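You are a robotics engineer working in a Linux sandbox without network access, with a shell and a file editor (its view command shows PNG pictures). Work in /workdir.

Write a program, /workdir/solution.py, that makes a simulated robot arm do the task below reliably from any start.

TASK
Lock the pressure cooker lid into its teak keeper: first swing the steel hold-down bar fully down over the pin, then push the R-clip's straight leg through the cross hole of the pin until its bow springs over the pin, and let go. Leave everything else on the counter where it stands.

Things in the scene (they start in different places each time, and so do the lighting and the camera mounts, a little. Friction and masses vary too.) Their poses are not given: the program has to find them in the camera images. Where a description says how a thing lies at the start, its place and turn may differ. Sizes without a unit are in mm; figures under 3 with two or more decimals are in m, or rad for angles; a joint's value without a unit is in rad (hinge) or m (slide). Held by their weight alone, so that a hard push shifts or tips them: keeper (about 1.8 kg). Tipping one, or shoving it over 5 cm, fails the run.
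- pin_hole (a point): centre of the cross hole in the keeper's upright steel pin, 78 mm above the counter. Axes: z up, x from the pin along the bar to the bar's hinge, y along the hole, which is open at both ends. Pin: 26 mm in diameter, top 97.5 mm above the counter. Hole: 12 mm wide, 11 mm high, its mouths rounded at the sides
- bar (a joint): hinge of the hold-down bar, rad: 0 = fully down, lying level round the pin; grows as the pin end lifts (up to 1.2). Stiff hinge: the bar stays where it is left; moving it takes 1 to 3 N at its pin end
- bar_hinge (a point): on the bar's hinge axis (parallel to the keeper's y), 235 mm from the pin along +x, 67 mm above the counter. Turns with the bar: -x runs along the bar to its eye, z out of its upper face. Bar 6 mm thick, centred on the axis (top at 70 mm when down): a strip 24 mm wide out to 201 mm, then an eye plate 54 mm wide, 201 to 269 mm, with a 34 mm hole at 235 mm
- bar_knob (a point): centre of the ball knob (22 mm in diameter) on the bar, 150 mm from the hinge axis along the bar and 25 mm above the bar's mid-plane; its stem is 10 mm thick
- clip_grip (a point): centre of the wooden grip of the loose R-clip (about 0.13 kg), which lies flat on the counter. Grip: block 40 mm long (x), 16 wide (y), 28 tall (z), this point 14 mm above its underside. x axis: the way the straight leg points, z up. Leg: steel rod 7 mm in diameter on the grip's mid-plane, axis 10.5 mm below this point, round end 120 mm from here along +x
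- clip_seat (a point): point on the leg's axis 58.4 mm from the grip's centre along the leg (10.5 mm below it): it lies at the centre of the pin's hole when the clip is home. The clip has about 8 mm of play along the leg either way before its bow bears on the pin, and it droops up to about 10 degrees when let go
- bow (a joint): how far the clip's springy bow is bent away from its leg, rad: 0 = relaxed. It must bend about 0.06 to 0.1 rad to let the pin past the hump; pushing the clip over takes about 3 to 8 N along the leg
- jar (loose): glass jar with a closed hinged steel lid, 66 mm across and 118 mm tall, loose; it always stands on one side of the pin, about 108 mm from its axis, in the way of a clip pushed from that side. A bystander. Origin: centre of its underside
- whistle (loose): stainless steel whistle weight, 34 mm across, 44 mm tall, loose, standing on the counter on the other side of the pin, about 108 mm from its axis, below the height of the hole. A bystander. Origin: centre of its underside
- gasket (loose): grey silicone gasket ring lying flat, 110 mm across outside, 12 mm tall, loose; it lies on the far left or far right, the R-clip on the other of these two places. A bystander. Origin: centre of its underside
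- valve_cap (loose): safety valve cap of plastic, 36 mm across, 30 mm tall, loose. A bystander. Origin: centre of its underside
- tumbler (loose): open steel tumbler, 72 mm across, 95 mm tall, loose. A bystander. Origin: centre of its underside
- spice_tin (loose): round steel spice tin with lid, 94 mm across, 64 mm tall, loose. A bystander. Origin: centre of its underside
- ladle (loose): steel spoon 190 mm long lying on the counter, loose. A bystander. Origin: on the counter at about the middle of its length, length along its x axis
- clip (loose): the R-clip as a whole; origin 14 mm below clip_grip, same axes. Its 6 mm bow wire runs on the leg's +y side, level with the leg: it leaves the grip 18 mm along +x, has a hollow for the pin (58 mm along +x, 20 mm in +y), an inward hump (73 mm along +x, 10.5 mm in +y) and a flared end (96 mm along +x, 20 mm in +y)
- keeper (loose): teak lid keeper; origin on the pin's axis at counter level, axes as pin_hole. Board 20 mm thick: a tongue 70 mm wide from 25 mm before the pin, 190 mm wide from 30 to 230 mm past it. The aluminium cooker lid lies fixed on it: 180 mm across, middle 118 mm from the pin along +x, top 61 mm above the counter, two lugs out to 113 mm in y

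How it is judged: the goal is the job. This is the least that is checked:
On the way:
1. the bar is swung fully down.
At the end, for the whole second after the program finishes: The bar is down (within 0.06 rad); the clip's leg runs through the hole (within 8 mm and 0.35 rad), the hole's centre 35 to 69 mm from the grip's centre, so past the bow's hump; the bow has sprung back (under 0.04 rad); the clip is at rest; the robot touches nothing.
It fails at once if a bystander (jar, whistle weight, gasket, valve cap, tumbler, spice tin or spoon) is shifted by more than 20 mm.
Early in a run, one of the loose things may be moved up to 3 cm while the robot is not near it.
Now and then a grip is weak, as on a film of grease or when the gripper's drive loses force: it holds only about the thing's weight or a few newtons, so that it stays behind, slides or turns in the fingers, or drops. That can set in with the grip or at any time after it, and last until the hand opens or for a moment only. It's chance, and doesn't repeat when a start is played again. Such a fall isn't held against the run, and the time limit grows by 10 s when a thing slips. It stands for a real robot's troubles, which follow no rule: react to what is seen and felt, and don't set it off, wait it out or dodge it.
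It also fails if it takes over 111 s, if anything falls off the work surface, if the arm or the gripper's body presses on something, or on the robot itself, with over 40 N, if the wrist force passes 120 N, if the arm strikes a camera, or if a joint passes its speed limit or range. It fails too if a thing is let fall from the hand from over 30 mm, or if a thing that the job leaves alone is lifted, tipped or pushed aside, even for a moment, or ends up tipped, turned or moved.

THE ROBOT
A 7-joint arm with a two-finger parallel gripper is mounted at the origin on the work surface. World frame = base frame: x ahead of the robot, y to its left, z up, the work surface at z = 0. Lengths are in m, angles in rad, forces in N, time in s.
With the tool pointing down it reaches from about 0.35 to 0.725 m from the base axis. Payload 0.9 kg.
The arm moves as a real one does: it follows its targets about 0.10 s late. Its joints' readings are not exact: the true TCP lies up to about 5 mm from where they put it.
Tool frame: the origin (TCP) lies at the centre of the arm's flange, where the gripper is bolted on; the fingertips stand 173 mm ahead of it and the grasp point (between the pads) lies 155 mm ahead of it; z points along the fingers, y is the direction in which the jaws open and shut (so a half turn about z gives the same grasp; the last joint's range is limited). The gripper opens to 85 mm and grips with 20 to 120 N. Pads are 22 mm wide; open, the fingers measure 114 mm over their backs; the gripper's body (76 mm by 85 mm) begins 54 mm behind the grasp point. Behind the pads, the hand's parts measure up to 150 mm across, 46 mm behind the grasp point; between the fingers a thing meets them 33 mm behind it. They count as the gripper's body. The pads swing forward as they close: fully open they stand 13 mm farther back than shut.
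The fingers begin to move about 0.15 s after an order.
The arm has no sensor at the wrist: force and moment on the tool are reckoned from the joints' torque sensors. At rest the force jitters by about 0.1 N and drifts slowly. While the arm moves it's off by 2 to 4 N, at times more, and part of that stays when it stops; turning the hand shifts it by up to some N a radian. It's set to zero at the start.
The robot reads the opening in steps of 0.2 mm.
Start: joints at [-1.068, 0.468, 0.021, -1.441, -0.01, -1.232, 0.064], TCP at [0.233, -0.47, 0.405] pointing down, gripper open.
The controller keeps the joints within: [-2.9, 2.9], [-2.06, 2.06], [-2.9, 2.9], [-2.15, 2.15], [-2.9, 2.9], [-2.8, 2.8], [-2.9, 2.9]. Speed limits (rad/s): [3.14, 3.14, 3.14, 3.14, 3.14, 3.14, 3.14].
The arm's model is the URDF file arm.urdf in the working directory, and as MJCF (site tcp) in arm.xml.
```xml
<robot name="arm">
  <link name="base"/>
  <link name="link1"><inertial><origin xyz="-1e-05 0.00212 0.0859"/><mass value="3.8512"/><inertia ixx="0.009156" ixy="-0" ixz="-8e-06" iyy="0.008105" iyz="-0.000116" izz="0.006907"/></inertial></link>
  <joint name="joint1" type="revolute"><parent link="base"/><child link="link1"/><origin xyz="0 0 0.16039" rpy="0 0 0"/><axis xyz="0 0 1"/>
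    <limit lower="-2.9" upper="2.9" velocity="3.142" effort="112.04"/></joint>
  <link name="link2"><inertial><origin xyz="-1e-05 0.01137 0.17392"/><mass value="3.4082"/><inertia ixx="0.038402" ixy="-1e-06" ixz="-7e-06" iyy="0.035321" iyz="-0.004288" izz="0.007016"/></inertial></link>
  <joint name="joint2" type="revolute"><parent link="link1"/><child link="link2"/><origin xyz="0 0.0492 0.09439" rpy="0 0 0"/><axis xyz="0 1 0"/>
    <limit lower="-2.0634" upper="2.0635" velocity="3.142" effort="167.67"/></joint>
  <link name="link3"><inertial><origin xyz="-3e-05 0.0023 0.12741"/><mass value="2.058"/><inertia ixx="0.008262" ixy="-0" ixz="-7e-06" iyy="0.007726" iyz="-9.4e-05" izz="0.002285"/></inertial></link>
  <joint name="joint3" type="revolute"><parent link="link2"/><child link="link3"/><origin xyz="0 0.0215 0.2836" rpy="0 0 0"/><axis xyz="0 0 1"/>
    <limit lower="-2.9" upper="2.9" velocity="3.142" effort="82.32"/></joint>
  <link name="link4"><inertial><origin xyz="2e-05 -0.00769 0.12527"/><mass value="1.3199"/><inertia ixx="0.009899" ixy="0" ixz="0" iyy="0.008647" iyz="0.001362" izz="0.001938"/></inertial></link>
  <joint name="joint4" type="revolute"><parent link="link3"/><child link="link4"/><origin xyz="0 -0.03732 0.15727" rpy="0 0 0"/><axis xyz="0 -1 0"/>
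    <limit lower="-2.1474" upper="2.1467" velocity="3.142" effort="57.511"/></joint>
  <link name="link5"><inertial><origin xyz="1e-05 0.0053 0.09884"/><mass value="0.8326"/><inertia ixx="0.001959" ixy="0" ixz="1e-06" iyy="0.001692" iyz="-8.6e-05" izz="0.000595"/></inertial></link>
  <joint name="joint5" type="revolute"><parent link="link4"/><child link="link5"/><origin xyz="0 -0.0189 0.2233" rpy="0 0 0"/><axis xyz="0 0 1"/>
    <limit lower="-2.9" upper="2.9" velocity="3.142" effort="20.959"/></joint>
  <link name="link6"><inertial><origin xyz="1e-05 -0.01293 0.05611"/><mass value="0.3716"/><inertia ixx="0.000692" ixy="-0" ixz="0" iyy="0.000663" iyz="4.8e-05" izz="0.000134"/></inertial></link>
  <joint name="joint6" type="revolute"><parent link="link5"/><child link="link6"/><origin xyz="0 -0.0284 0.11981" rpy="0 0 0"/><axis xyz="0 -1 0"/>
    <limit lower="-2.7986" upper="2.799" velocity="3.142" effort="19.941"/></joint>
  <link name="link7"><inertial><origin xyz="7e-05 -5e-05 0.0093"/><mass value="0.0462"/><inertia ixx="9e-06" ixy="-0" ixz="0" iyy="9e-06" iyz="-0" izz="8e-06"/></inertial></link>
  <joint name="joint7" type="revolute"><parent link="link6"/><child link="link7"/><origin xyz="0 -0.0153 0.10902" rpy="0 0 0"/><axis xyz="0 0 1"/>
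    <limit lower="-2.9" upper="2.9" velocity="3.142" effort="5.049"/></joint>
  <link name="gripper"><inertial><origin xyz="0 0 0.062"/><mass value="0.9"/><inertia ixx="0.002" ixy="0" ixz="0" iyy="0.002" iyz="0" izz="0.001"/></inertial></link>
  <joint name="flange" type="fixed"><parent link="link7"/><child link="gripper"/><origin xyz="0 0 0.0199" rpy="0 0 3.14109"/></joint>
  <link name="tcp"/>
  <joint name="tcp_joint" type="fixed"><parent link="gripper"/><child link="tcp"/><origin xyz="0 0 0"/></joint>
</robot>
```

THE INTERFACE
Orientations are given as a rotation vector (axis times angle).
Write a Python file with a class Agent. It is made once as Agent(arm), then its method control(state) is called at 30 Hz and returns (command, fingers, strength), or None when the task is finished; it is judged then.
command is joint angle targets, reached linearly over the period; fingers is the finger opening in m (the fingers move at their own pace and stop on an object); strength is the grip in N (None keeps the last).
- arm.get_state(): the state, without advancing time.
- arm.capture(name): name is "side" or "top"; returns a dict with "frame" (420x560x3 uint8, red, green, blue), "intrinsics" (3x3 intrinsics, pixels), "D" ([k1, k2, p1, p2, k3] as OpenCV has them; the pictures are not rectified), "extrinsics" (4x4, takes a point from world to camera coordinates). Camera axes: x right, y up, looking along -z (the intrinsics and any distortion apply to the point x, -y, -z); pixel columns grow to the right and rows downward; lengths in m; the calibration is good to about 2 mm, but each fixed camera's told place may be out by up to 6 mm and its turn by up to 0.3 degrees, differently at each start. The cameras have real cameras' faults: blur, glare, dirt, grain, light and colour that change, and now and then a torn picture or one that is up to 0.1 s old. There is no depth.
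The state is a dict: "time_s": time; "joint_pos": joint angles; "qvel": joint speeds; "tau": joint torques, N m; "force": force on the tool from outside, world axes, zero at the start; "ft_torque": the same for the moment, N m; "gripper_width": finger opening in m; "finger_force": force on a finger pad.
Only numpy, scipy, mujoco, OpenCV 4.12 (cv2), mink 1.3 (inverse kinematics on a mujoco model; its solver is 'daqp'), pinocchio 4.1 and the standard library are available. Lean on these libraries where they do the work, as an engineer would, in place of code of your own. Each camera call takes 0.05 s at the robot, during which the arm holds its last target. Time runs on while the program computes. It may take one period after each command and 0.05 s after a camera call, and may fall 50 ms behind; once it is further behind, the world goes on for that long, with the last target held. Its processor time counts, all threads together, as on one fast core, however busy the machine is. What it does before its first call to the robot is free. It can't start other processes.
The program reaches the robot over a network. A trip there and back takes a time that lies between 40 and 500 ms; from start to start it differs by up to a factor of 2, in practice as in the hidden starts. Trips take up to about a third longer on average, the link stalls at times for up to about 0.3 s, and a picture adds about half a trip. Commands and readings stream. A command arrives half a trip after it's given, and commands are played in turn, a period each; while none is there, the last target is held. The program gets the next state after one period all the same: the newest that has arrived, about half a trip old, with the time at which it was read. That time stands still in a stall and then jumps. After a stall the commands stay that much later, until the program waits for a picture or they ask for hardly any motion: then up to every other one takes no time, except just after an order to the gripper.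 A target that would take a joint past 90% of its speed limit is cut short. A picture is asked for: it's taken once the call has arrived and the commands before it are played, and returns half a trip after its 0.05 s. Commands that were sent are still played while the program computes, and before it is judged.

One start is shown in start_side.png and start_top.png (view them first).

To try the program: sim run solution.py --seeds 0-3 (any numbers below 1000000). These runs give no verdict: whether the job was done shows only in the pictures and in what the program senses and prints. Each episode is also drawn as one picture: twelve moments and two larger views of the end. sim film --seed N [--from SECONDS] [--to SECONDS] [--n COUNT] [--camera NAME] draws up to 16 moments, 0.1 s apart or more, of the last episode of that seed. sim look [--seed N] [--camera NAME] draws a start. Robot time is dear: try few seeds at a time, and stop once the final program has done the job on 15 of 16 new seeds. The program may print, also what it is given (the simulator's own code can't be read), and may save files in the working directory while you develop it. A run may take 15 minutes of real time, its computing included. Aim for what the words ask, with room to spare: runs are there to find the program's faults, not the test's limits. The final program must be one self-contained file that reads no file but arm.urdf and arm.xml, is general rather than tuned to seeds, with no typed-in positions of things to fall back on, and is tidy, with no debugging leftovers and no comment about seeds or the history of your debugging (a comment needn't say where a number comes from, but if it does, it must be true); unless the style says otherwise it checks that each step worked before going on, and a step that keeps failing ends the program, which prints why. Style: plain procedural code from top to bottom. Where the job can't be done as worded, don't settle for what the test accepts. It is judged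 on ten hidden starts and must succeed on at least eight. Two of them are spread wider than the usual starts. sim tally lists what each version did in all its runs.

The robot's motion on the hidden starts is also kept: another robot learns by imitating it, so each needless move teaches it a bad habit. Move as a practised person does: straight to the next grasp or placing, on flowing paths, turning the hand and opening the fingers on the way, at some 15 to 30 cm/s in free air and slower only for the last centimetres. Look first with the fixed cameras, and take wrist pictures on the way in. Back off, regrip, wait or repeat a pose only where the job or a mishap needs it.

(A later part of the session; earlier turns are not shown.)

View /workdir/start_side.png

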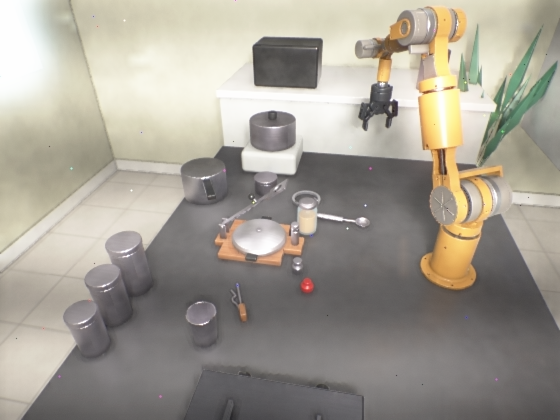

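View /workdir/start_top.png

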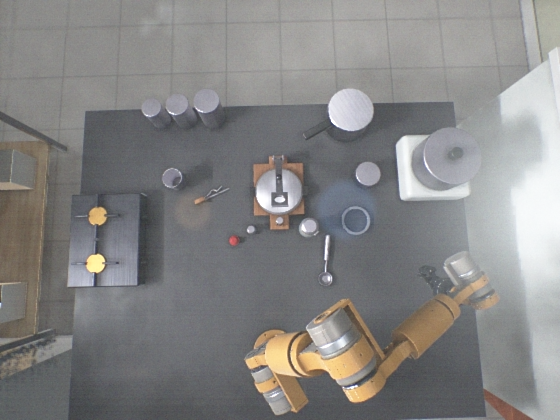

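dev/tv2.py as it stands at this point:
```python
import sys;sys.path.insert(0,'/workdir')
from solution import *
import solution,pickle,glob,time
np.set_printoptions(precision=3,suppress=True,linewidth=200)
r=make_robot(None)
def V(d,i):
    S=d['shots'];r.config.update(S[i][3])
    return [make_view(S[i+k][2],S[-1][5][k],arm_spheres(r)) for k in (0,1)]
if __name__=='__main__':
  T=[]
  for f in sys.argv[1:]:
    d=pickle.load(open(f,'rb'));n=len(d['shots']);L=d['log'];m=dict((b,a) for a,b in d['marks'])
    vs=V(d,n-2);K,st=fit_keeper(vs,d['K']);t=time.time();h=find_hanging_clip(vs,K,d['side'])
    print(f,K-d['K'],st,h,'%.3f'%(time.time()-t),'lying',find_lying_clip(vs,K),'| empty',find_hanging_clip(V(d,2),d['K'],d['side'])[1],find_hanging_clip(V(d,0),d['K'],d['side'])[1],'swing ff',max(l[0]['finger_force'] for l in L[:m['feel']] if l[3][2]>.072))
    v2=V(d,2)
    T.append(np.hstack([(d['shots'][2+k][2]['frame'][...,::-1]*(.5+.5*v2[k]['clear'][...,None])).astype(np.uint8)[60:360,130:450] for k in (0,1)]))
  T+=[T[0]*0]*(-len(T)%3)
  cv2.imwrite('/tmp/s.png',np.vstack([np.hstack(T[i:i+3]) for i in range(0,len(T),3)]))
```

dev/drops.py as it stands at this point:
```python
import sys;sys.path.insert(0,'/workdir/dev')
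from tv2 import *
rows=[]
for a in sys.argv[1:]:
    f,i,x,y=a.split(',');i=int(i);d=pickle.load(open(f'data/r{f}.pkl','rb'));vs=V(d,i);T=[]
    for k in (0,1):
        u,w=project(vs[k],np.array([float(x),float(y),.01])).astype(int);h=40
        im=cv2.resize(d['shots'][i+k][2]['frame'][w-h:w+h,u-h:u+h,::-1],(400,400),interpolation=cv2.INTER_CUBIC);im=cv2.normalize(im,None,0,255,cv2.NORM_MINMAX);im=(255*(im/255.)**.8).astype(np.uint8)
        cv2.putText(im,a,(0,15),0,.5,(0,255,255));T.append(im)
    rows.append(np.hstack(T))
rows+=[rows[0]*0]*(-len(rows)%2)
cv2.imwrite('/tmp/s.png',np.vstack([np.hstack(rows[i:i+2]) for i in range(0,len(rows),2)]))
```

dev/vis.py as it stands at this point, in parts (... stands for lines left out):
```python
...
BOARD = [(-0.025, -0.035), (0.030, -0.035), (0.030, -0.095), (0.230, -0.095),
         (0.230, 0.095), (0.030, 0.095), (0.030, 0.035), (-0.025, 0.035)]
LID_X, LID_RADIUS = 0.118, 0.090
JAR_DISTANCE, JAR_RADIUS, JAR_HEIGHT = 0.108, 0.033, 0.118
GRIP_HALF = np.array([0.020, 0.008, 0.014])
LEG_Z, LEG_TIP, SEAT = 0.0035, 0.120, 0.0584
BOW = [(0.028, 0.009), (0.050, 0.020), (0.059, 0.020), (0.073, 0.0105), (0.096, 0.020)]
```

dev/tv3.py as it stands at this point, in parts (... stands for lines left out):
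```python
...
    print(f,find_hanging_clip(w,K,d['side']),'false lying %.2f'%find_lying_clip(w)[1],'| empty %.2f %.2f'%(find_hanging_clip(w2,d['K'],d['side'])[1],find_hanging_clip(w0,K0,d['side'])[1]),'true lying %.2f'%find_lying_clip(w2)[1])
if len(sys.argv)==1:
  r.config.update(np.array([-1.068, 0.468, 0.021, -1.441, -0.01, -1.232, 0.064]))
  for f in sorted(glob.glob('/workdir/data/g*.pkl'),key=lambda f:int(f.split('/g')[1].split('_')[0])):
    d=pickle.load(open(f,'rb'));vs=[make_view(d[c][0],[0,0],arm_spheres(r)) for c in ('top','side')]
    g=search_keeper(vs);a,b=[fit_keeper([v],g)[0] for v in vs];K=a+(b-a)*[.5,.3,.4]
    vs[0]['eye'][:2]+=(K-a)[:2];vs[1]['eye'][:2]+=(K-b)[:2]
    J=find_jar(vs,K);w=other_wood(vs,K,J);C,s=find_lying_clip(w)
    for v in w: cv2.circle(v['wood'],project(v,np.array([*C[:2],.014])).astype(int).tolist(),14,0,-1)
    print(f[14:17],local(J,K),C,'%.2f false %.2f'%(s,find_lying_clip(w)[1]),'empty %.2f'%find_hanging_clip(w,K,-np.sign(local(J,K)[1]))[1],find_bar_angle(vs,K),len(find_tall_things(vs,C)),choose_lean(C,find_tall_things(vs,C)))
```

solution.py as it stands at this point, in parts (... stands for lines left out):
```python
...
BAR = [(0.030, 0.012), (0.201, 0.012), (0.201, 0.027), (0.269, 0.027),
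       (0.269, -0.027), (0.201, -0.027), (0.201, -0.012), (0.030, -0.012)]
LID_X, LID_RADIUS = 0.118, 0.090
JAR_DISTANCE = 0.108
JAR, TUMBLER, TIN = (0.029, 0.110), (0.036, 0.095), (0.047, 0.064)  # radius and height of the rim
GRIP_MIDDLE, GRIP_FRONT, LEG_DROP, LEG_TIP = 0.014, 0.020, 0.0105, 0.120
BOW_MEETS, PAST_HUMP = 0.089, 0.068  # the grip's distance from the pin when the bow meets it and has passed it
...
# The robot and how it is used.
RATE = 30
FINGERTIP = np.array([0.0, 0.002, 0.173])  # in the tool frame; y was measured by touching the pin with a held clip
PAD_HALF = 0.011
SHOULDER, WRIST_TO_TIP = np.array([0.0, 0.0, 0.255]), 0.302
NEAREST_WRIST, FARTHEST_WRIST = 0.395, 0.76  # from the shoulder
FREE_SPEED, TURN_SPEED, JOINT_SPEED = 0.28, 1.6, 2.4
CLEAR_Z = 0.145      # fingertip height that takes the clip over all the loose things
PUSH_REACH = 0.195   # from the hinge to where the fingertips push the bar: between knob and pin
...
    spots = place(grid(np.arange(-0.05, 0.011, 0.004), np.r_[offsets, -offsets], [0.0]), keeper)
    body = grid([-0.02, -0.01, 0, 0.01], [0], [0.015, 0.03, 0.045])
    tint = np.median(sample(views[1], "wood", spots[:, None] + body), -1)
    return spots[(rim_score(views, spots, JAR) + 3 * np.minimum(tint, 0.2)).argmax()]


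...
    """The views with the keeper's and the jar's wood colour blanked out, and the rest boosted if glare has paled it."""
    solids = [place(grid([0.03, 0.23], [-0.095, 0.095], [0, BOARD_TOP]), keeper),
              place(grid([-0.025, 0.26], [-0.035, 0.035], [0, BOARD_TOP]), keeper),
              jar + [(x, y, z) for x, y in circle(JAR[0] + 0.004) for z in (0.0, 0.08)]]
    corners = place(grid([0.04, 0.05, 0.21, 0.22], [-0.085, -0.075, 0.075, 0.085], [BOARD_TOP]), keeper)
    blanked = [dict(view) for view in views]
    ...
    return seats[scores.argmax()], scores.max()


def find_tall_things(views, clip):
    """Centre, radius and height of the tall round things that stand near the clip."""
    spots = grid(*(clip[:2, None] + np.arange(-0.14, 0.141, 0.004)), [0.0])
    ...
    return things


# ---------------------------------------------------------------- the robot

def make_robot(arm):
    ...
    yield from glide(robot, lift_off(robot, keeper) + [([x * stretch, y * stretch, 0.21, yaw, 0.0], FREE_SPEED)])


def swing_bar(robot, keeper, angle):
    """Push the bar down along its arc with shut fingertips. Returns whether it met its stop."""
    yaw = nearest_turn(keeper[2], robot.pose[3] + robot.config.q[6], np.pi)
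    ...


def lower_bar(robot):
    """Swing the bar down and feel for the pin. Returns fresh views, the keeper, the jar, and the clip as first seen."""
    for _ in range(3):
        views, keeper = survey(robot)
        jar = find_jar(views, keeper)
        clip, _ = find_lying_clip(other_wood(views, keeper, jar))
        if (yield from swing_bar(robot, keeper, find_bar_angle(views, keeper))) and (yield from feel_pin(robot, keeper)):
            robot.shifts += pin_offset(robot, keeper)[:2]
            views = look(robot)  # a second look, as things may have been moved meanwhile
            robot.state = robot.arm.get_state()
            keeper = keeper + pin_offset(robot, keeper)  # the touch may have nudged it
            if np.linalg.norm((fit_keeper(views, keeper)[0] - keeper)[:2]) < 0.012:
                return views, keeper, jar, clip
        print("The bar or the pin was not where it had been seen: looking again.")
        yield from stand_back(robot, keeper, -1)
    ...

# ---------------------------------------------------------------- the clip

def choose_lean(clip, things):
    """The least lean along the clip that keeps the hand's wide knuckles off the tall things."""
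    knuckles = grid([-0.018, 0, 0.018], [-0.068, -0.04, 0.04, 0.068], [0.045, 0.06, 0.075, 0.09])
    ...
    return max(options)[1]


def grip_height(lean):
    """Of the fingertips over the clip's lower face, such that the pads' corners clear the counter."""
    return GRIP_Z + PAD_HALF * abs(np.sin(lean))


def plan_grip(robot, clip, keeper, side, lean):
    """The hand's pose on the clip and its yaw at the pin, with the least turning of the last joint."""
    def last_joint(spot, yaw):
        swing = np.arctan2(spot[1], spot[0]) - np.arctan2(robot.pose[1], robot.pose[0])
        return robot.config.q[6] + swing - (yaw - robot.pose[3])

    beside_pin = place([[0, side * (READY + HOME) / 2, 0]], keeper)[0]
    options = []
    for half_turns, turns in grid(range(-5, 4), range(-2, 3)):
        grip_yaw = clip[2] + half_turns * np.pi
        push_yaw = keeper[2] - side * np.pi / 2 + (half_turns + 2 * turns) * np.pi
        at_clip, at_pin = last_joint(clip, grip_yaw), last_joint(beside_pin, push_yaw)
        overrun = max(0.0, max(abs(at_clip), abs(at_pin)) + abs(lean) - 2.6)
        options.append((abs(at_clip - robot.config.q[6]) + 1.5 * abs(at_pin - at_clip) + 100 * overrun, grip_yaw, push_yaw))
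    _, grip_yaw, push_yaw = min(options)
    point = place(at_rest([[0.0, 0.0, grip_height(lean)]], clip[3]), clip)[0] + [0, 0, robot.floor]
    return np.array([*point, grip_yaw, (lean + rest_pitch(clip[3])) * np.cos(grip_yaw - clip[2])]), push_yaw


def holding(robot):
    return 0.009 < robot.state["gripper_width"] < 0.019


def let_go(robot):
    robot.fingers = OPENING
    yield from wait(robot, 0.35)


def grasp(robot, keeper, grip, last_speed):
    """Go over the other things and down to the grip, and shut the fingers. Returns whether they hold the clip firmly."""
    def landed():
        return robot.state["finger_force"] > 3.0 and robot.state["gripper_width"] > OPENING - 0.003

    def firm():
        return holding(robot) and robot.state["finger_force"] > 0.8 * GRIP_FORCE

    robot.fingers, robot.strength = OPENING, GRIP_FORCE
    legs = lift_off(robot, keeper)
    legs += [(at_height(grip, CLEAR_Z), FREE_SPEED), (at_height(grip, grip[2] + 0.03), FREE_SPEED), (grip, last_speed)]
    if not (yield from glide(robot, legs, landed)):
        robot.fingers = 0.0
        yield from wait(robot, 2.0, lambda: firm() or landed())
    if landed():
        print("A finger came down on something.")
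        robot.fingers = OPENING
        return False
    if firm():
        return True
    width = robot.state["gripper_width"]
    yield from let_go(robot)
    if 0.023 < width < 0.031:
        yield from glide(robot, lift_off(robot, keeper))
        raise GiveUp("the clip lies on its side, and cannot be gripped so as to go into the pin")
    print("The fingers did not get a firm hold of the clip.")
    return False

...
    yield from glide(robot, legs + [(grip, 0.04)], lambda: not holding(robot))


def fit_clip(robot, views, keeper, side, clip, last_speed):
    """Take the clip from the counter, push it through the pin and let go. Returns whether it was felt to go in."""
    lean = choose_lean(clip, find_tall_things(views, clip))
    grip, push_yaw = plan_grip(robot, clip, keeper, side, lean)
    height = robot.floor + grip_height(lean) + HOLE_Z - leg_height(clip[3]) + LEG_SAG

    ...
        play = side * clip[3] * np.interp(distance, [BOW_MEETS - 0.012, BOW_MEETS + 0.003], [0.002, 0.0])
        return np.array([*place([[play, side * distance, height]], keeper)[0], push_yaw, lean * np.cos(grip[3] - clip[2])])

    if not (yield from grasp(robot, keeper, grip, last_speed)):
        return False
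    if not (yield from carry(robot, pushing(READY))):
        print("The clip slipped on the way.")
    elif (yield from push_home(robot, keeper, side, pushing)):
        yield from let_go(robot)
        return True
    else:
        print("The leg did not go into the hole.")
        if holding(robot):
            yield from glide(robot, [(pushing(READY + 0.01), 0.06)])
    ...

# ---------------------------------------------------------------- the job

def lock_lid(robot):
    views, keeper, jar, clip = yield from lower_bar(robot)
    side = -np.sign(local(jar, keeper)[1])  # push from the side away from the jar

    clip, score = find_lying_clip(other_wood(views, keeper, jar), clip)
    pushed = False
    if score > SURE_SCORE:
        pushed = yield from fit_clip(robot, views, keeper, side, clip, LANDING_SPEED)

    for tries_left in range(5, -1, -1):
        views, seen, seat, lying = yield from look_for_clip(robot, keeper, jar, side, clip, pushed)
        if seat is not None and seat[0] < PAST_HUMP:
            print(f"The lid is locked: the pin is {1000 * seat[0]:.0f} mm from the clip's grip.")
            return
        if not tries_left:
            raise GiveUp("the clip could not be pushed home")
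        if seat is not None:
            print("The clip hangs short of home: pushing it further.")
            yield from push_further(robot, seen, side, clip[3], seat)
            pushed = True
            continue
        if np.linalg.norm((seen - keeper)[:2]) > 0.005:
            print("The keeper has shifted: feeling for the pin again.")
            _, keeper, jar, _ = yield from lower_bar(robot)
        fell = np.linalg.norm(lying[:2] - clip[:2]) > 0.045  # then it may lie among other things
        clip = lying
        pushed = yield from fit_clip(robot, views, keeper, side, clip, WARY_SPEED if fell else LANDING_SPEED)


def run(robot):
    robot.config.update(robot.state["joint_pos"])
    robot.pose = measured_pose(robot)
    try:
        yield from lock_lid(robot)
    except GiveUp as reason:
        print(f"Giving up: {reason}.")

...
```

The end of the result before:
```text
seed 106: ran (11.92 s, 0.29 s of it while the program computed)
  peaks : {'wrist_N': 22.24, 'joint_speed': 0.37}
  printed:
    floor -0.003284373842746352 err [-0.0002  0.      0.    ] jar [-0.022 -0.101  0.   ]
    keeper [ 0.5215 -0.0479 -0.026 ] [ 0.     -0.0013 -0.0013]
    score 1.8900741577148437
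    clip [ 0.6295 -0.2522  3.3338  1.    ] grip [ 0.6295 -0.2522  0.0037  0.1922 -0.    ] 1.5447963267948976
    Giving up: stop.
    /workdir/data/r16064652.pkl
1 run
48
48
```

```bash
cd /workdir; python - <<'E'
import sys;sys.path.insert(0,'/workdir/dev')
from tv2 import *
d=pickle.load(open('data/r16064652.pkl','rb'));C=d['C']
for i in (0,2):
    vs=V(d,i);spots = grid(*(C[:2, None] + np.arange(-0.14, 0.141, 0.004)), [0.0])
    for rim in (JAR,TUMBLER,TIN):
        s=rim_score(vs,spots,rim);print(i,rim,s.max(),spots[s.argmax()],local(spots[s.argmax()],C))
E
python dev/drops.py 16064652,0,.62,-.27 16064652,2,.62,-.27; sim film --seed 106 --n 1 >/dev/null
```

View /tmp/s.png

```text
0 (0.029, 0.11) 0.84491825 [ 0.502 -0.148  0.   ] [ 0.106 -0.127  0.   ]
0 (0.036, 0.095) 0.6716352 [ 0.498 -0.144  0.   ] [ 0.109 -0.131  0.   ]
0 (0.047, 0.064) 1.3964677 [ 0.646 -0.336  0.   ] [0.    0.086 0.   ]
2 (0.029, 0.11) 0.7026619 [ 0.494 -0.152  0.   ] [ 0.114 -0.124  0.   ]
2 (0.036, 0.095) 0.6257596 [ 0.494 -0.144  0.   ] [ 0.113 -0.132  0.   ]
2 (0.047, 0.064) 0.8766245 [ 0.646 -0.336  0.   ] [0.    0.086 0.   ]
```

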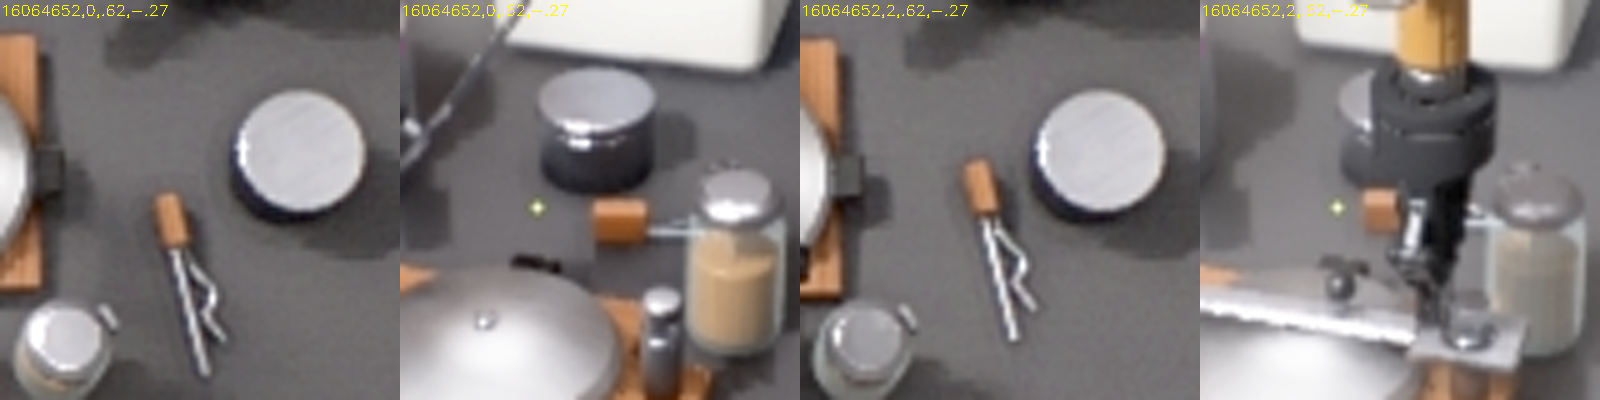

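```bash
cd /workdir; python - <<'E'
s=open('dev/work.py').read()
def rep(a,b):
    global s
    assert s.count(a)==1,(s.count(a),a)
    s=s.replace(a,b)
a=s.index('def find_tall_things');b=s.index('# ---------------------------------------------------------------- the robot')
s=s[:a]+'''def find_obstacles(looks, keeper, jar, clip):
    """What stands near the clip, as upright cylinders (x, y, radius, height), from one or more pairs of views."""
    whistle_y = -np.sign(local(jar, keeper)[1]) * JAR_DISTANCE
    parts = [(LID_X, 0.0, 0.113, 0.045), (0.0, 0.0, 0.045, 0.100), (-0.02, whistle_y, 0.025, 0.044)]
    parts += [(x, y, 0.025, BOARD_TOP) for x, y in grid([0.048, 0.212], [-0.077, 0.077])]
    obstacles = [(*place([[x, y, 0]], keeper)[0, :2], radius, height) for x, y, radius, height in parts]
    obstacles.append((*jar[:2], JAR_RADIUS, JAR_HEIGHT))
    spots = grid(*(clip[:2, None] + np.arange(-0.15, 0.151, 0.004)), [0.0])
    for views in looks:
        for rim in (TUMBLER, TIN):
            scores = rim_score(views, spots, rim)
            if scores.max() > 0.7:
                obstacles.append((*spots[scores.argmax(), :2], *rim))
    return np.array(obstacles)


def clearance(points, obstacles):
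    """The least gap between points (..., n, 3) and the obstacles."""
    sideways = np.linalg.norm(points[..., None, :2] - obstacles[:, :2], axis=-1) - obstacles[:, 2]
    return np.maximum(sideways, points[..., None, 2] - obstacles[:, 3]).min((-1, -2))


'''+s[b:]
rep("JAR_DISTANCE = 0.108\nJAR, TUMBLER, TIN =","JAR_DISTANCE, JAR_RADIUS, JAR_HEIGHT = 0.108, 0.033, 0.118\nJAR_LID, TUMBLER, TIN =")
rep("rim_score(views, spots, JAR)","rim_score(views, spots, JAR_LID)")
rep("circle(JAR[0] + 0.004)","circle(JAR_RADIUS)")
a=s.index('def choose_lean');b=s.index('def plan_grip')
s=s[:a]+'''def grip_height(lean):
    """Of the fingertips over the clip's lower face, such that the pads' corners clear the counter."""
    return GRIP_Z + PAD_HALF * abs(np.sin(lean))


def hand_points(lean):
    """The outline of the open hand on the clip's grip, in the clip's frame."""
    fingers = [(x, side * y, z) for x in (-0.013, 0, 0.013) for side in (1, -1) for y, z in FINGER_BACK]
    body = [(x, y, z) for x, y in circle(0.042) for z in (0.072, 0.10)]
    return Rotation.from_euler("y", lean).apply(fingers + body) + [0, 0, grip_height(lean)]


def choose_lean(clip, obstacles):
    """The least lean along the clip that leaves the hand room, or None."""
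    for lean in (0.0, 0.15, -0.15, 0.3, -0.3):
        reachable = lean == 0 or in_reach(np.array([*clip[:2], CLEAR_Z, clip[2], lean]))
        if reachable and clearance(place(hand_points(lean), clip), obstacles) > HAND_ROOM:
            return lean
    return None


def choose_slide(clip, obstacles):
    """The shortest slide of the clip that gives the hand room and runs into nothing, or None."""
    slides = grid(*[np.arange(-0.07, 0.071, 0.005)] * 2)
    outline = np.vstack(clip_points(clip[3])[::2])

    def gaps(points, share):
        return clearance(place(points, np.column_stack([clip[:2] + share * slides, np.full(len(slides), clip[2])])), obstacles)

    passes = np.minimum(gaps(outline, 0.5), gaps(outline, 1.0)) >= min(0.015, clearance(place(outline, clip), obstacles))
    good = slides[passes & (gaps(hand_points(0.0), 1.0) > HAND_ROOM + 0.010)]
    return good[np.linalg.norm(good, axis=1).argmin()] if len(good) else None


def slide_clip(robot, keeper, clip, slide):
    """Press on the clip's grip with shut fingertips, narrow side ahead, and slide it along the counter."""
    def pressed():
        return robot.state["finger_force"] > 2.0

    swing = np.arctan2(clip[1], clip[0]) - np.arctan2(robot.pose[1], robot.pose[0])
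    yaw = nearest_turn(np.arctan2(slide[1], slide[0]), robot.pose[3] + swing + robot.config.q[6], np.pi)
    top = np.array([*clip[:2], robot.floor + 2 * GRIP_MIDDLE, yaw, 0.0])
    robot.fingers = 0.0
    mark("slide")#DEV
    legs = [(at_height(top, CLEAR_Z), FREE_SPEED), (at_height(top, top[2] + 0.025), FREE_SPEED),
            (at_height(top, top[2] + 0.002), 0.06), (at_height(top, top[2] - 0.003), 0.01)]
    yield from glide(robot, lift_off(robot, keeper) + legs, pressed)
    if (yield from wait(robot, 0.8, pressed)) and measured_pose(robot)[2] < top[2] + 0.008:
        print("slide z", measured_pose(robot)[2] - top[2])#DEV
        top[2] = measured_pose(robot)[2] - 0.001
        yield from glide(robot, [(top, 0.05), (top + [*slide, 0, 0, 0], 0.05)])
        clip[:2] += slide


'''+s[b:]
rep("PAD_HALF = 0.011\n","""PAD_HALF = 0.011
FINGER_BACK = [(0.037, 0.0), (0.037, 0.035), (0.047, 0.043), (0.056, 0.050), (0.062, 0.072), (0.068, 0.096)]  # out, up
HAND_ROOM = 0.007    # wanted between the open hand and the things round the clip
""")
a=s.index('def fit_clip');b=s.index('    grip, push_yaw = plan_grip(robot')
s=s[:a]+'''def fit_clip(robot, keeper, side, clip, obstacles, last_speed):
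    """Take the clip from the counter, push it through the pin and let go. Returns "pushed", "missed" or "not tried"."""
    lean = choose_lean(clip, obstacles)
    if lean is None:
        slide = choose_slide(clip, obstacles)
        if slide is None:
            raise GiveUp("there is no room for the hand round the clip")
        print("The clip lies too near another thing for the hand: sliding it clear.")
        print(clip, slide); robot.C = clip#DEV
        yield from slide_clip(robot, keeper, clip, slide)
        return "not tried"

'''+s[b:]
rep('''last_speed)):
        return False
    if not (yield from carry''','''last_speed)):
        return "not tried"
    if not (yield from carry''')
rep('''        print(len(LOG), robot.state["finger_force"], robot.state["gripper_width"])#DEV
''','''        print(len(LOG), robot.state["finger_force"], robot.state["gripper_width"])#DEV
        outcome = "not tried"
''')
rep('''        yield from let_go(robot)
        return True
    else:
        print("The leg did not go into the hole.")
''','''        yield from let_go(robot)
        return "pushed"
    else:
        print("The leg did not go into the hole.")
        outcome = "missed"
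''')
rep('''    yield from let_go(robot)
    return False


def push_further''','''    yield from let_go(robot)
    return outcome


def push_further''')
rep('''Returns fresh views, the keeper, the jar, and the clip as first seen."""''','''Returns the views before and after, the keeper and the jar."""''')
rep('''        views, keeper = survey(robot)
        jar = find_jar(views, keeper)
        clip, _ = find_lying_clip(other_wood(views, keeper, jar))
''','''        first_views, keeper = survey(robot)
        jar, angle = find_jar(first_views, keeper), find_bar_angle(first_views, keeper)
''')
rep("swing_bar(robot, keeper, find_bar_angle(views, keeper))","swing_bar(robot, keeper, angle)")
rep("return views, keeper, jar, clip","return first_views, views, keeper, jar")
a=s.index('def lock_lid');b=s.index('def run(robot)')
s=s[:a]+'''def lock_lid(robot):
    first_views, views, keeper, jar = yield from lower_bar(robot)
    side = -np.sign(local(jar, keeper)[1])  # push from the side away from the jar

    clip, _ = find_lying_clip(other_wood(first_views, keeper, jar))
    clip, score = find_lying_clip(other_wood(views, keeper, jar), clip)
    robot.side = side; print("score", score)#DEV
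    outcome = "not tried"
    if score > SURE_SCORE:
        obstacles = find_obstacles([first_views, views], keeper, jar, clip)
        outcome = yield from fit_clip(robot, keeper, side, clip, obstacles, LANDING_SPEED)

    for tries_left in range(5, -1, -1):
        views, seen, seat, lying = yield from look_for_clip(robot, keeper, jar, side, clip, outcome == "pushed")
        if seat is not None and seat[0] < PAST_HUMP:
            print(f"The lid is locked: the pin is {1000 * seat[0]:.0f} mm from the clip's grip.")
            return
        if not tries_left:
            raise GiveUp("the clip could not be pushed home")
        if seat is not None:
            print("The clip hangs short of home: pushing it further.")
            yield from push_further(robot, seen, side, clip[3], seat)
            outcome = "pushed"
            continue

        fell = np.linalg.norm(lying[:2] - clip[:2]) > 0.045
        if outcome != "not tried" or (fell and np.linalg.norm((seen - keeper)[:2]) > 0.005):
            print("The keeper may have shifted: feeling for the pin again.")
            _, _, keeper, jar = yield from lower_bar(robot)
        clip = lying
        obstacles = find_obstacles([first_views, views], keeper, jar, clip)
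        outcome = yield from fit_clip(robot, keeper, side, clip, obstacles, WARY_SPEED if fell else LANDING_SPEED)


'''+s[b:]
open('dev/work.py','w').write(s)
E
grep -v '#DEV$' dev/work.py > solution.py
cat > dev/tv4.py <<'E'
import sys;sys.path.insert(0,'/workdir/dev')
from tv2 import *
r.config.update(np.array([-1.068, 0.468, 0.021, -1.441, -0.01, -1.232, 0.064]));rng=np.random.default_rng(0)
from collections import Counter;N=Counter();T=[];DS=[];Ks=[]
for n,f in enumerate(sorted(glob.glob('/workdir/data2/g*.pkl'))+sorted(glob.glob('/workdir/data/g*.pkl'))):
    d=pickle.load(open(f,'rb'));vs=[make_view(d[c][0],[0,0],arm_spheres(r)) for c in ('top','side')]
    g=search_keeper(vs);(a,sa),(b,sb)=[fit_keeper([v],g) for v in vs];K=a+(b-a)*[.5,.3,.4];Ks.append(K)
    vs[0]['eye'][:2]+=(K-a)[:2];vs[1]['eye'][:2]+=(K-b)[:2]
    J=find_jar(vs,K);w=other_wood(vs,K,J);C,s=find_lying_clip(w);O=find_obstacles([vs],K,J,C);ang=find_bar_angle(vs,K)
    Cs,ss=find_lying_clip(w[1:],C);DS.append((Cs-C)[:3]*[1e3,1e3,57])
    for i in range(10):
        t=rng.uniform(0,6.28);C2=C+[*(rng.uniform(.015,.03)*np.array([np.cos(t),np.sin(t)])),0,0]
        l=choose_lean(C2,O);N[l if l is not None else ('slide' if choose_slide(C2,O) is not None else 'stuck')]+=1
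    w2=[dict(v,wood=v['wood'].copy()) for v in w]
    for v in w2: cv2.circle(v['wood'],project(v,np.array([*C[:2],.014])).astype(int).tolist(),14,0,-1)
    fs=find_lying_clip(w2)[1]
    if s<1.1 or fs>.7 or min(sa,sb)<.1 or np.any(abs(a-b)>[.018,.02,.03]) or np.linalg.norm(DS[-1][:2])>7: print(n,K,(b-a),'%.2f %.2f'%(sa,sb),C,'%.2f false %.2f'%(s,fs),DS[-1],'%.2f'%ss)
    if n<48:
        im=d['top'][0]['frame'][...,::-1].copy();im=cv2.resize(im,None,fx=2,fy=2);pl=lambda P,c,cl=True:cv2.polylines(im,[(project(vs[0],np.array(P))*2+.5).astype(np.int32)],cl,c,1)
        pl(place([(*p,.02) for p in BOARD],K),(0,255,0));pl(place(on_bar(np.array(BAR)[:,0],np.array(BAR)[:,1],0,ang),K),(255,0,255));pl(place([[-.02,0,.01],[.12,0,.003]],C),(0,0,255))
        for o in O[7:]: pl([(x+o[0],y+o[1],o[3]) for x,y in circle(o[2])],(255,255,0))
        im=cv2.resize(im[250:570,260:860],(400,213),interpolation=cv2.INTER_AREA);cv2.putText(im,str(n),(3,15),0,.5,(0,255,255));T.append(im)
print(N,'side-only diff sd',np.median(abs(np.array(DS)),0),np.min(Ks,0),np.max(Ks,0))
T+=[T[0]*0]*2
cv2.imwrite('/tmp/s.png',np.vstack([np.hstack(T[i:i+5]) for i in range(0,50,5)]))
E
python dev/tv4.py
```

View /tmp/s.png

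```text
0 [ 0.436 -0.065  0.133] [-0.006  0.013 -0.015] 0.33 0.20 [0.489 0.249 3.618 1.   ] 1.71 false 0.62 [ 1.25  -7.5   -0.214] 1.45
3 [0.424 0.014 0.197] [-0.002  0.01   0.004] 0.25 0.16 [ 0.506 -0.186  5.519  1.   ] 0.98 false 0.53 [  13.5      2.5   -259.564] 0.54
9 [ 0.5   -0.028  0.113] [-0.005 -0.005  0.008] 0.25 0.09 [ 0.492 -0.296  1.5    1.   ] 1.09 false 0.31 [ -0.75  24.25 184.11] 0.54
13 [0.436 0.129 0.259] [ 0.001 -0.001  0.   ] 0.23 0.24 [ 0.409 -0.36   1.156  1.   ] 1.49 false 0.76 [  2.25   13.    194.513] 0.59
14 [ 0.427 -0.12   0.126] [ 0.006 -0.002  0.009] 0.29 0.15 [0.621 0.305 4.344 1.   ] 1.60 false 0.40 [-5.5    5.    -0.428] 1.35
15 [ 0.448 -0.061 -0.129] [ 0.001  0.001 -0.004] 0.28 0.24 [0.595 0.339 5.309 1.   ] 1.16 false 0.73 [-3.75   1.75  -2.707] 1.29
19 [ 0.458  0.113 -0.095] [-0.001 -0.011  0.018] 0.26 0.23 [ 0.597 -0.199  4.938  1.   ] 1.52 false 0.53 [ 2.    -7.75   1.425] 1.22
21 [ 0.517 -0.019 -0.149] [ 0.005 -0.012  0.007] 0.21 0.16 [0.61  0.261 0.725 1.   ] 1.34 false 0.33 [-5.5    4.75  -2.921] 1.48
22 [ 0.461  0.017 -0.228] [ 0.004  0.017 -0.01 ] 0.29 0.23 [ 0.566 -0.426  2.899  1.   ] 1.64 false 0.37 [-6.75   6.5    1.496] 1.35
23 [ 0.477 -0.065  0.347] [-0.007  0.011 -0.005] 0.26 0.16 [ 0.58  -0.28   5.494  1.   ] 0.97 false 0.40 [ -6.     37.    -20.164] 0.39
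24 [ 0.518  0.024 -0.06 ] [-0.002 -0.     0.018] 0.14 0.23 [ 0.632 -0.35   2.27   1.   ] 0.85 false 0.41 [-11.     23.5   152.475] 0.45
27 [ 0.466 -0.01  -0.139] [-0.002  0.002  0.006] 0.32 0.24 [ 0.602 -0.223  5.235  1.   ] 1.22 false 0.49 [ -3.75   10.    -27.075] 0.43
30 [0.471 0.046 0.059] [ 0.006  0.003 -0.009] 0.21 0.23 [ 0.442 -0.229  5.235  1.   ] 1.27 false 0.39 [   0.25     9.75  -199.073] 0.51
31 [ 0.504 -0.129  0.204] [ 0.001 -0.004  0.015] 0.19 0.17 [ 0.529 -0.368  2.291  1.   ] 0.82 false 0.34 [ -5.25  570.75  -39.686] 0.30
32 [ 0.473 -0.006 -0.07 ] [0.001 0.014 0.019] 0.06 0.20 [ 0.541 -0.189  5.365  1.   ] 0.69 false 0.34 [ -6.5    20.75  -33.915] 0.43
36 [ 0.48  -0.008 -0.266] [ 0.005 -0.004  0.01 ] 0.27 0.24 [ 0.625 -0.215  3.744  1.   ] 1.14 false 0.44 [ -5.     15.    -63.056] 0.38
37 [ 0.442 -0.034  0.299] [ 0.006 -0.004  0.006] 0.18 0.20 [0.546 0.23  1.415 1.   ] 1.05 false 0.58 [ 0.25   6.5   -0.641] 1.38
39 [ 0.472 -0.004 -0.271] [-0.002 -0.007  0.001] 0.19 0.16 [ 0.396 -0.425  0.891  1.   ] 1.30 false 0.45 [  1.5    17.25  206.839] 0.47
40 [ 0.422 -0.085  0.046] [0.001 0.005 0.007] 0.15 0.14 [ 0.559 -0.3    5.316  1.   ] 1.08 false 0.46 [ 15.75  -26.5    -0.641] 0.90
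43 [ 0.464  0.098 -0.194] [-0.011  0.011  0.006] 0.25 0.18 [ 0.436 -0.277  1.131  1.   ] 1.51 false 0.58 [ 0.5   10.5   -3.562] 1.14
45 [ 0.434 -0.031  0.066] [0.008 0.003 0.026] 0.24 0.12 [ 0.503 -0.358  2.985  1.   ] 1.13 false 0.60 [-119.     543.     106.661] 0.49
50 [ 0.481  0.044 -0.325] [ 0.016 -0.002  0.009] 0.11 0.14 [ 0.56  -0.216  5.39   1.   ] 0.73 false 0.38 [-1.    -3.75   2.137] 1.14
52 [ 0.498  0.038 -0.17 ] [-0.009 -0.007 -0.004] 0.22 0.14 [ 0.433 -0.35   1.156  1.   ] 1.37 false 0.56 [ -3.    18.5  193.23] 0.52
54 [ 0.514  0.144 -0.321] [-0.003 -0.002  0.013] 0.26 0.20 [ 0.439 -0.466  1.271  1.   ] 1.25 false 0.29 [ -5.25  30.   193.8 ] 0.59
60 [ 0.461 -0.03   0.056] [-0.004  0.004 -0.005] 0.22 0.13 [ 0.629 -0.351  1.795  1.   ] 1.25 false 0.44 [ -4.     18.    176.558] 0.56
63 [ 0.498  0.055 -0.193] [0.002 0.006 0.004] 0.26 0.20 [ 0.578 -0.194  4.104  1.   ] 1.07 false 0.47 [2.25  0.75  0.428] 0.91
65 [0.477 0.011 0.193] [-0.01   0.013  0.   ] 0.13 0.22 [ 0.614 -0.186  5.479  1.   ] 0.95 false 0.57 [ 0.75   3.75  22.301] 0.41
Counter({0.0: 624, 'slide': 28, 0.15: 4, -0.15: 2, 0.3: 1, -0.3: 1}) side-only diff sd [1.875 3.125 1.496] [ 0.412 -0.129 -0.341] [0.536 0.146 0.347]
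```

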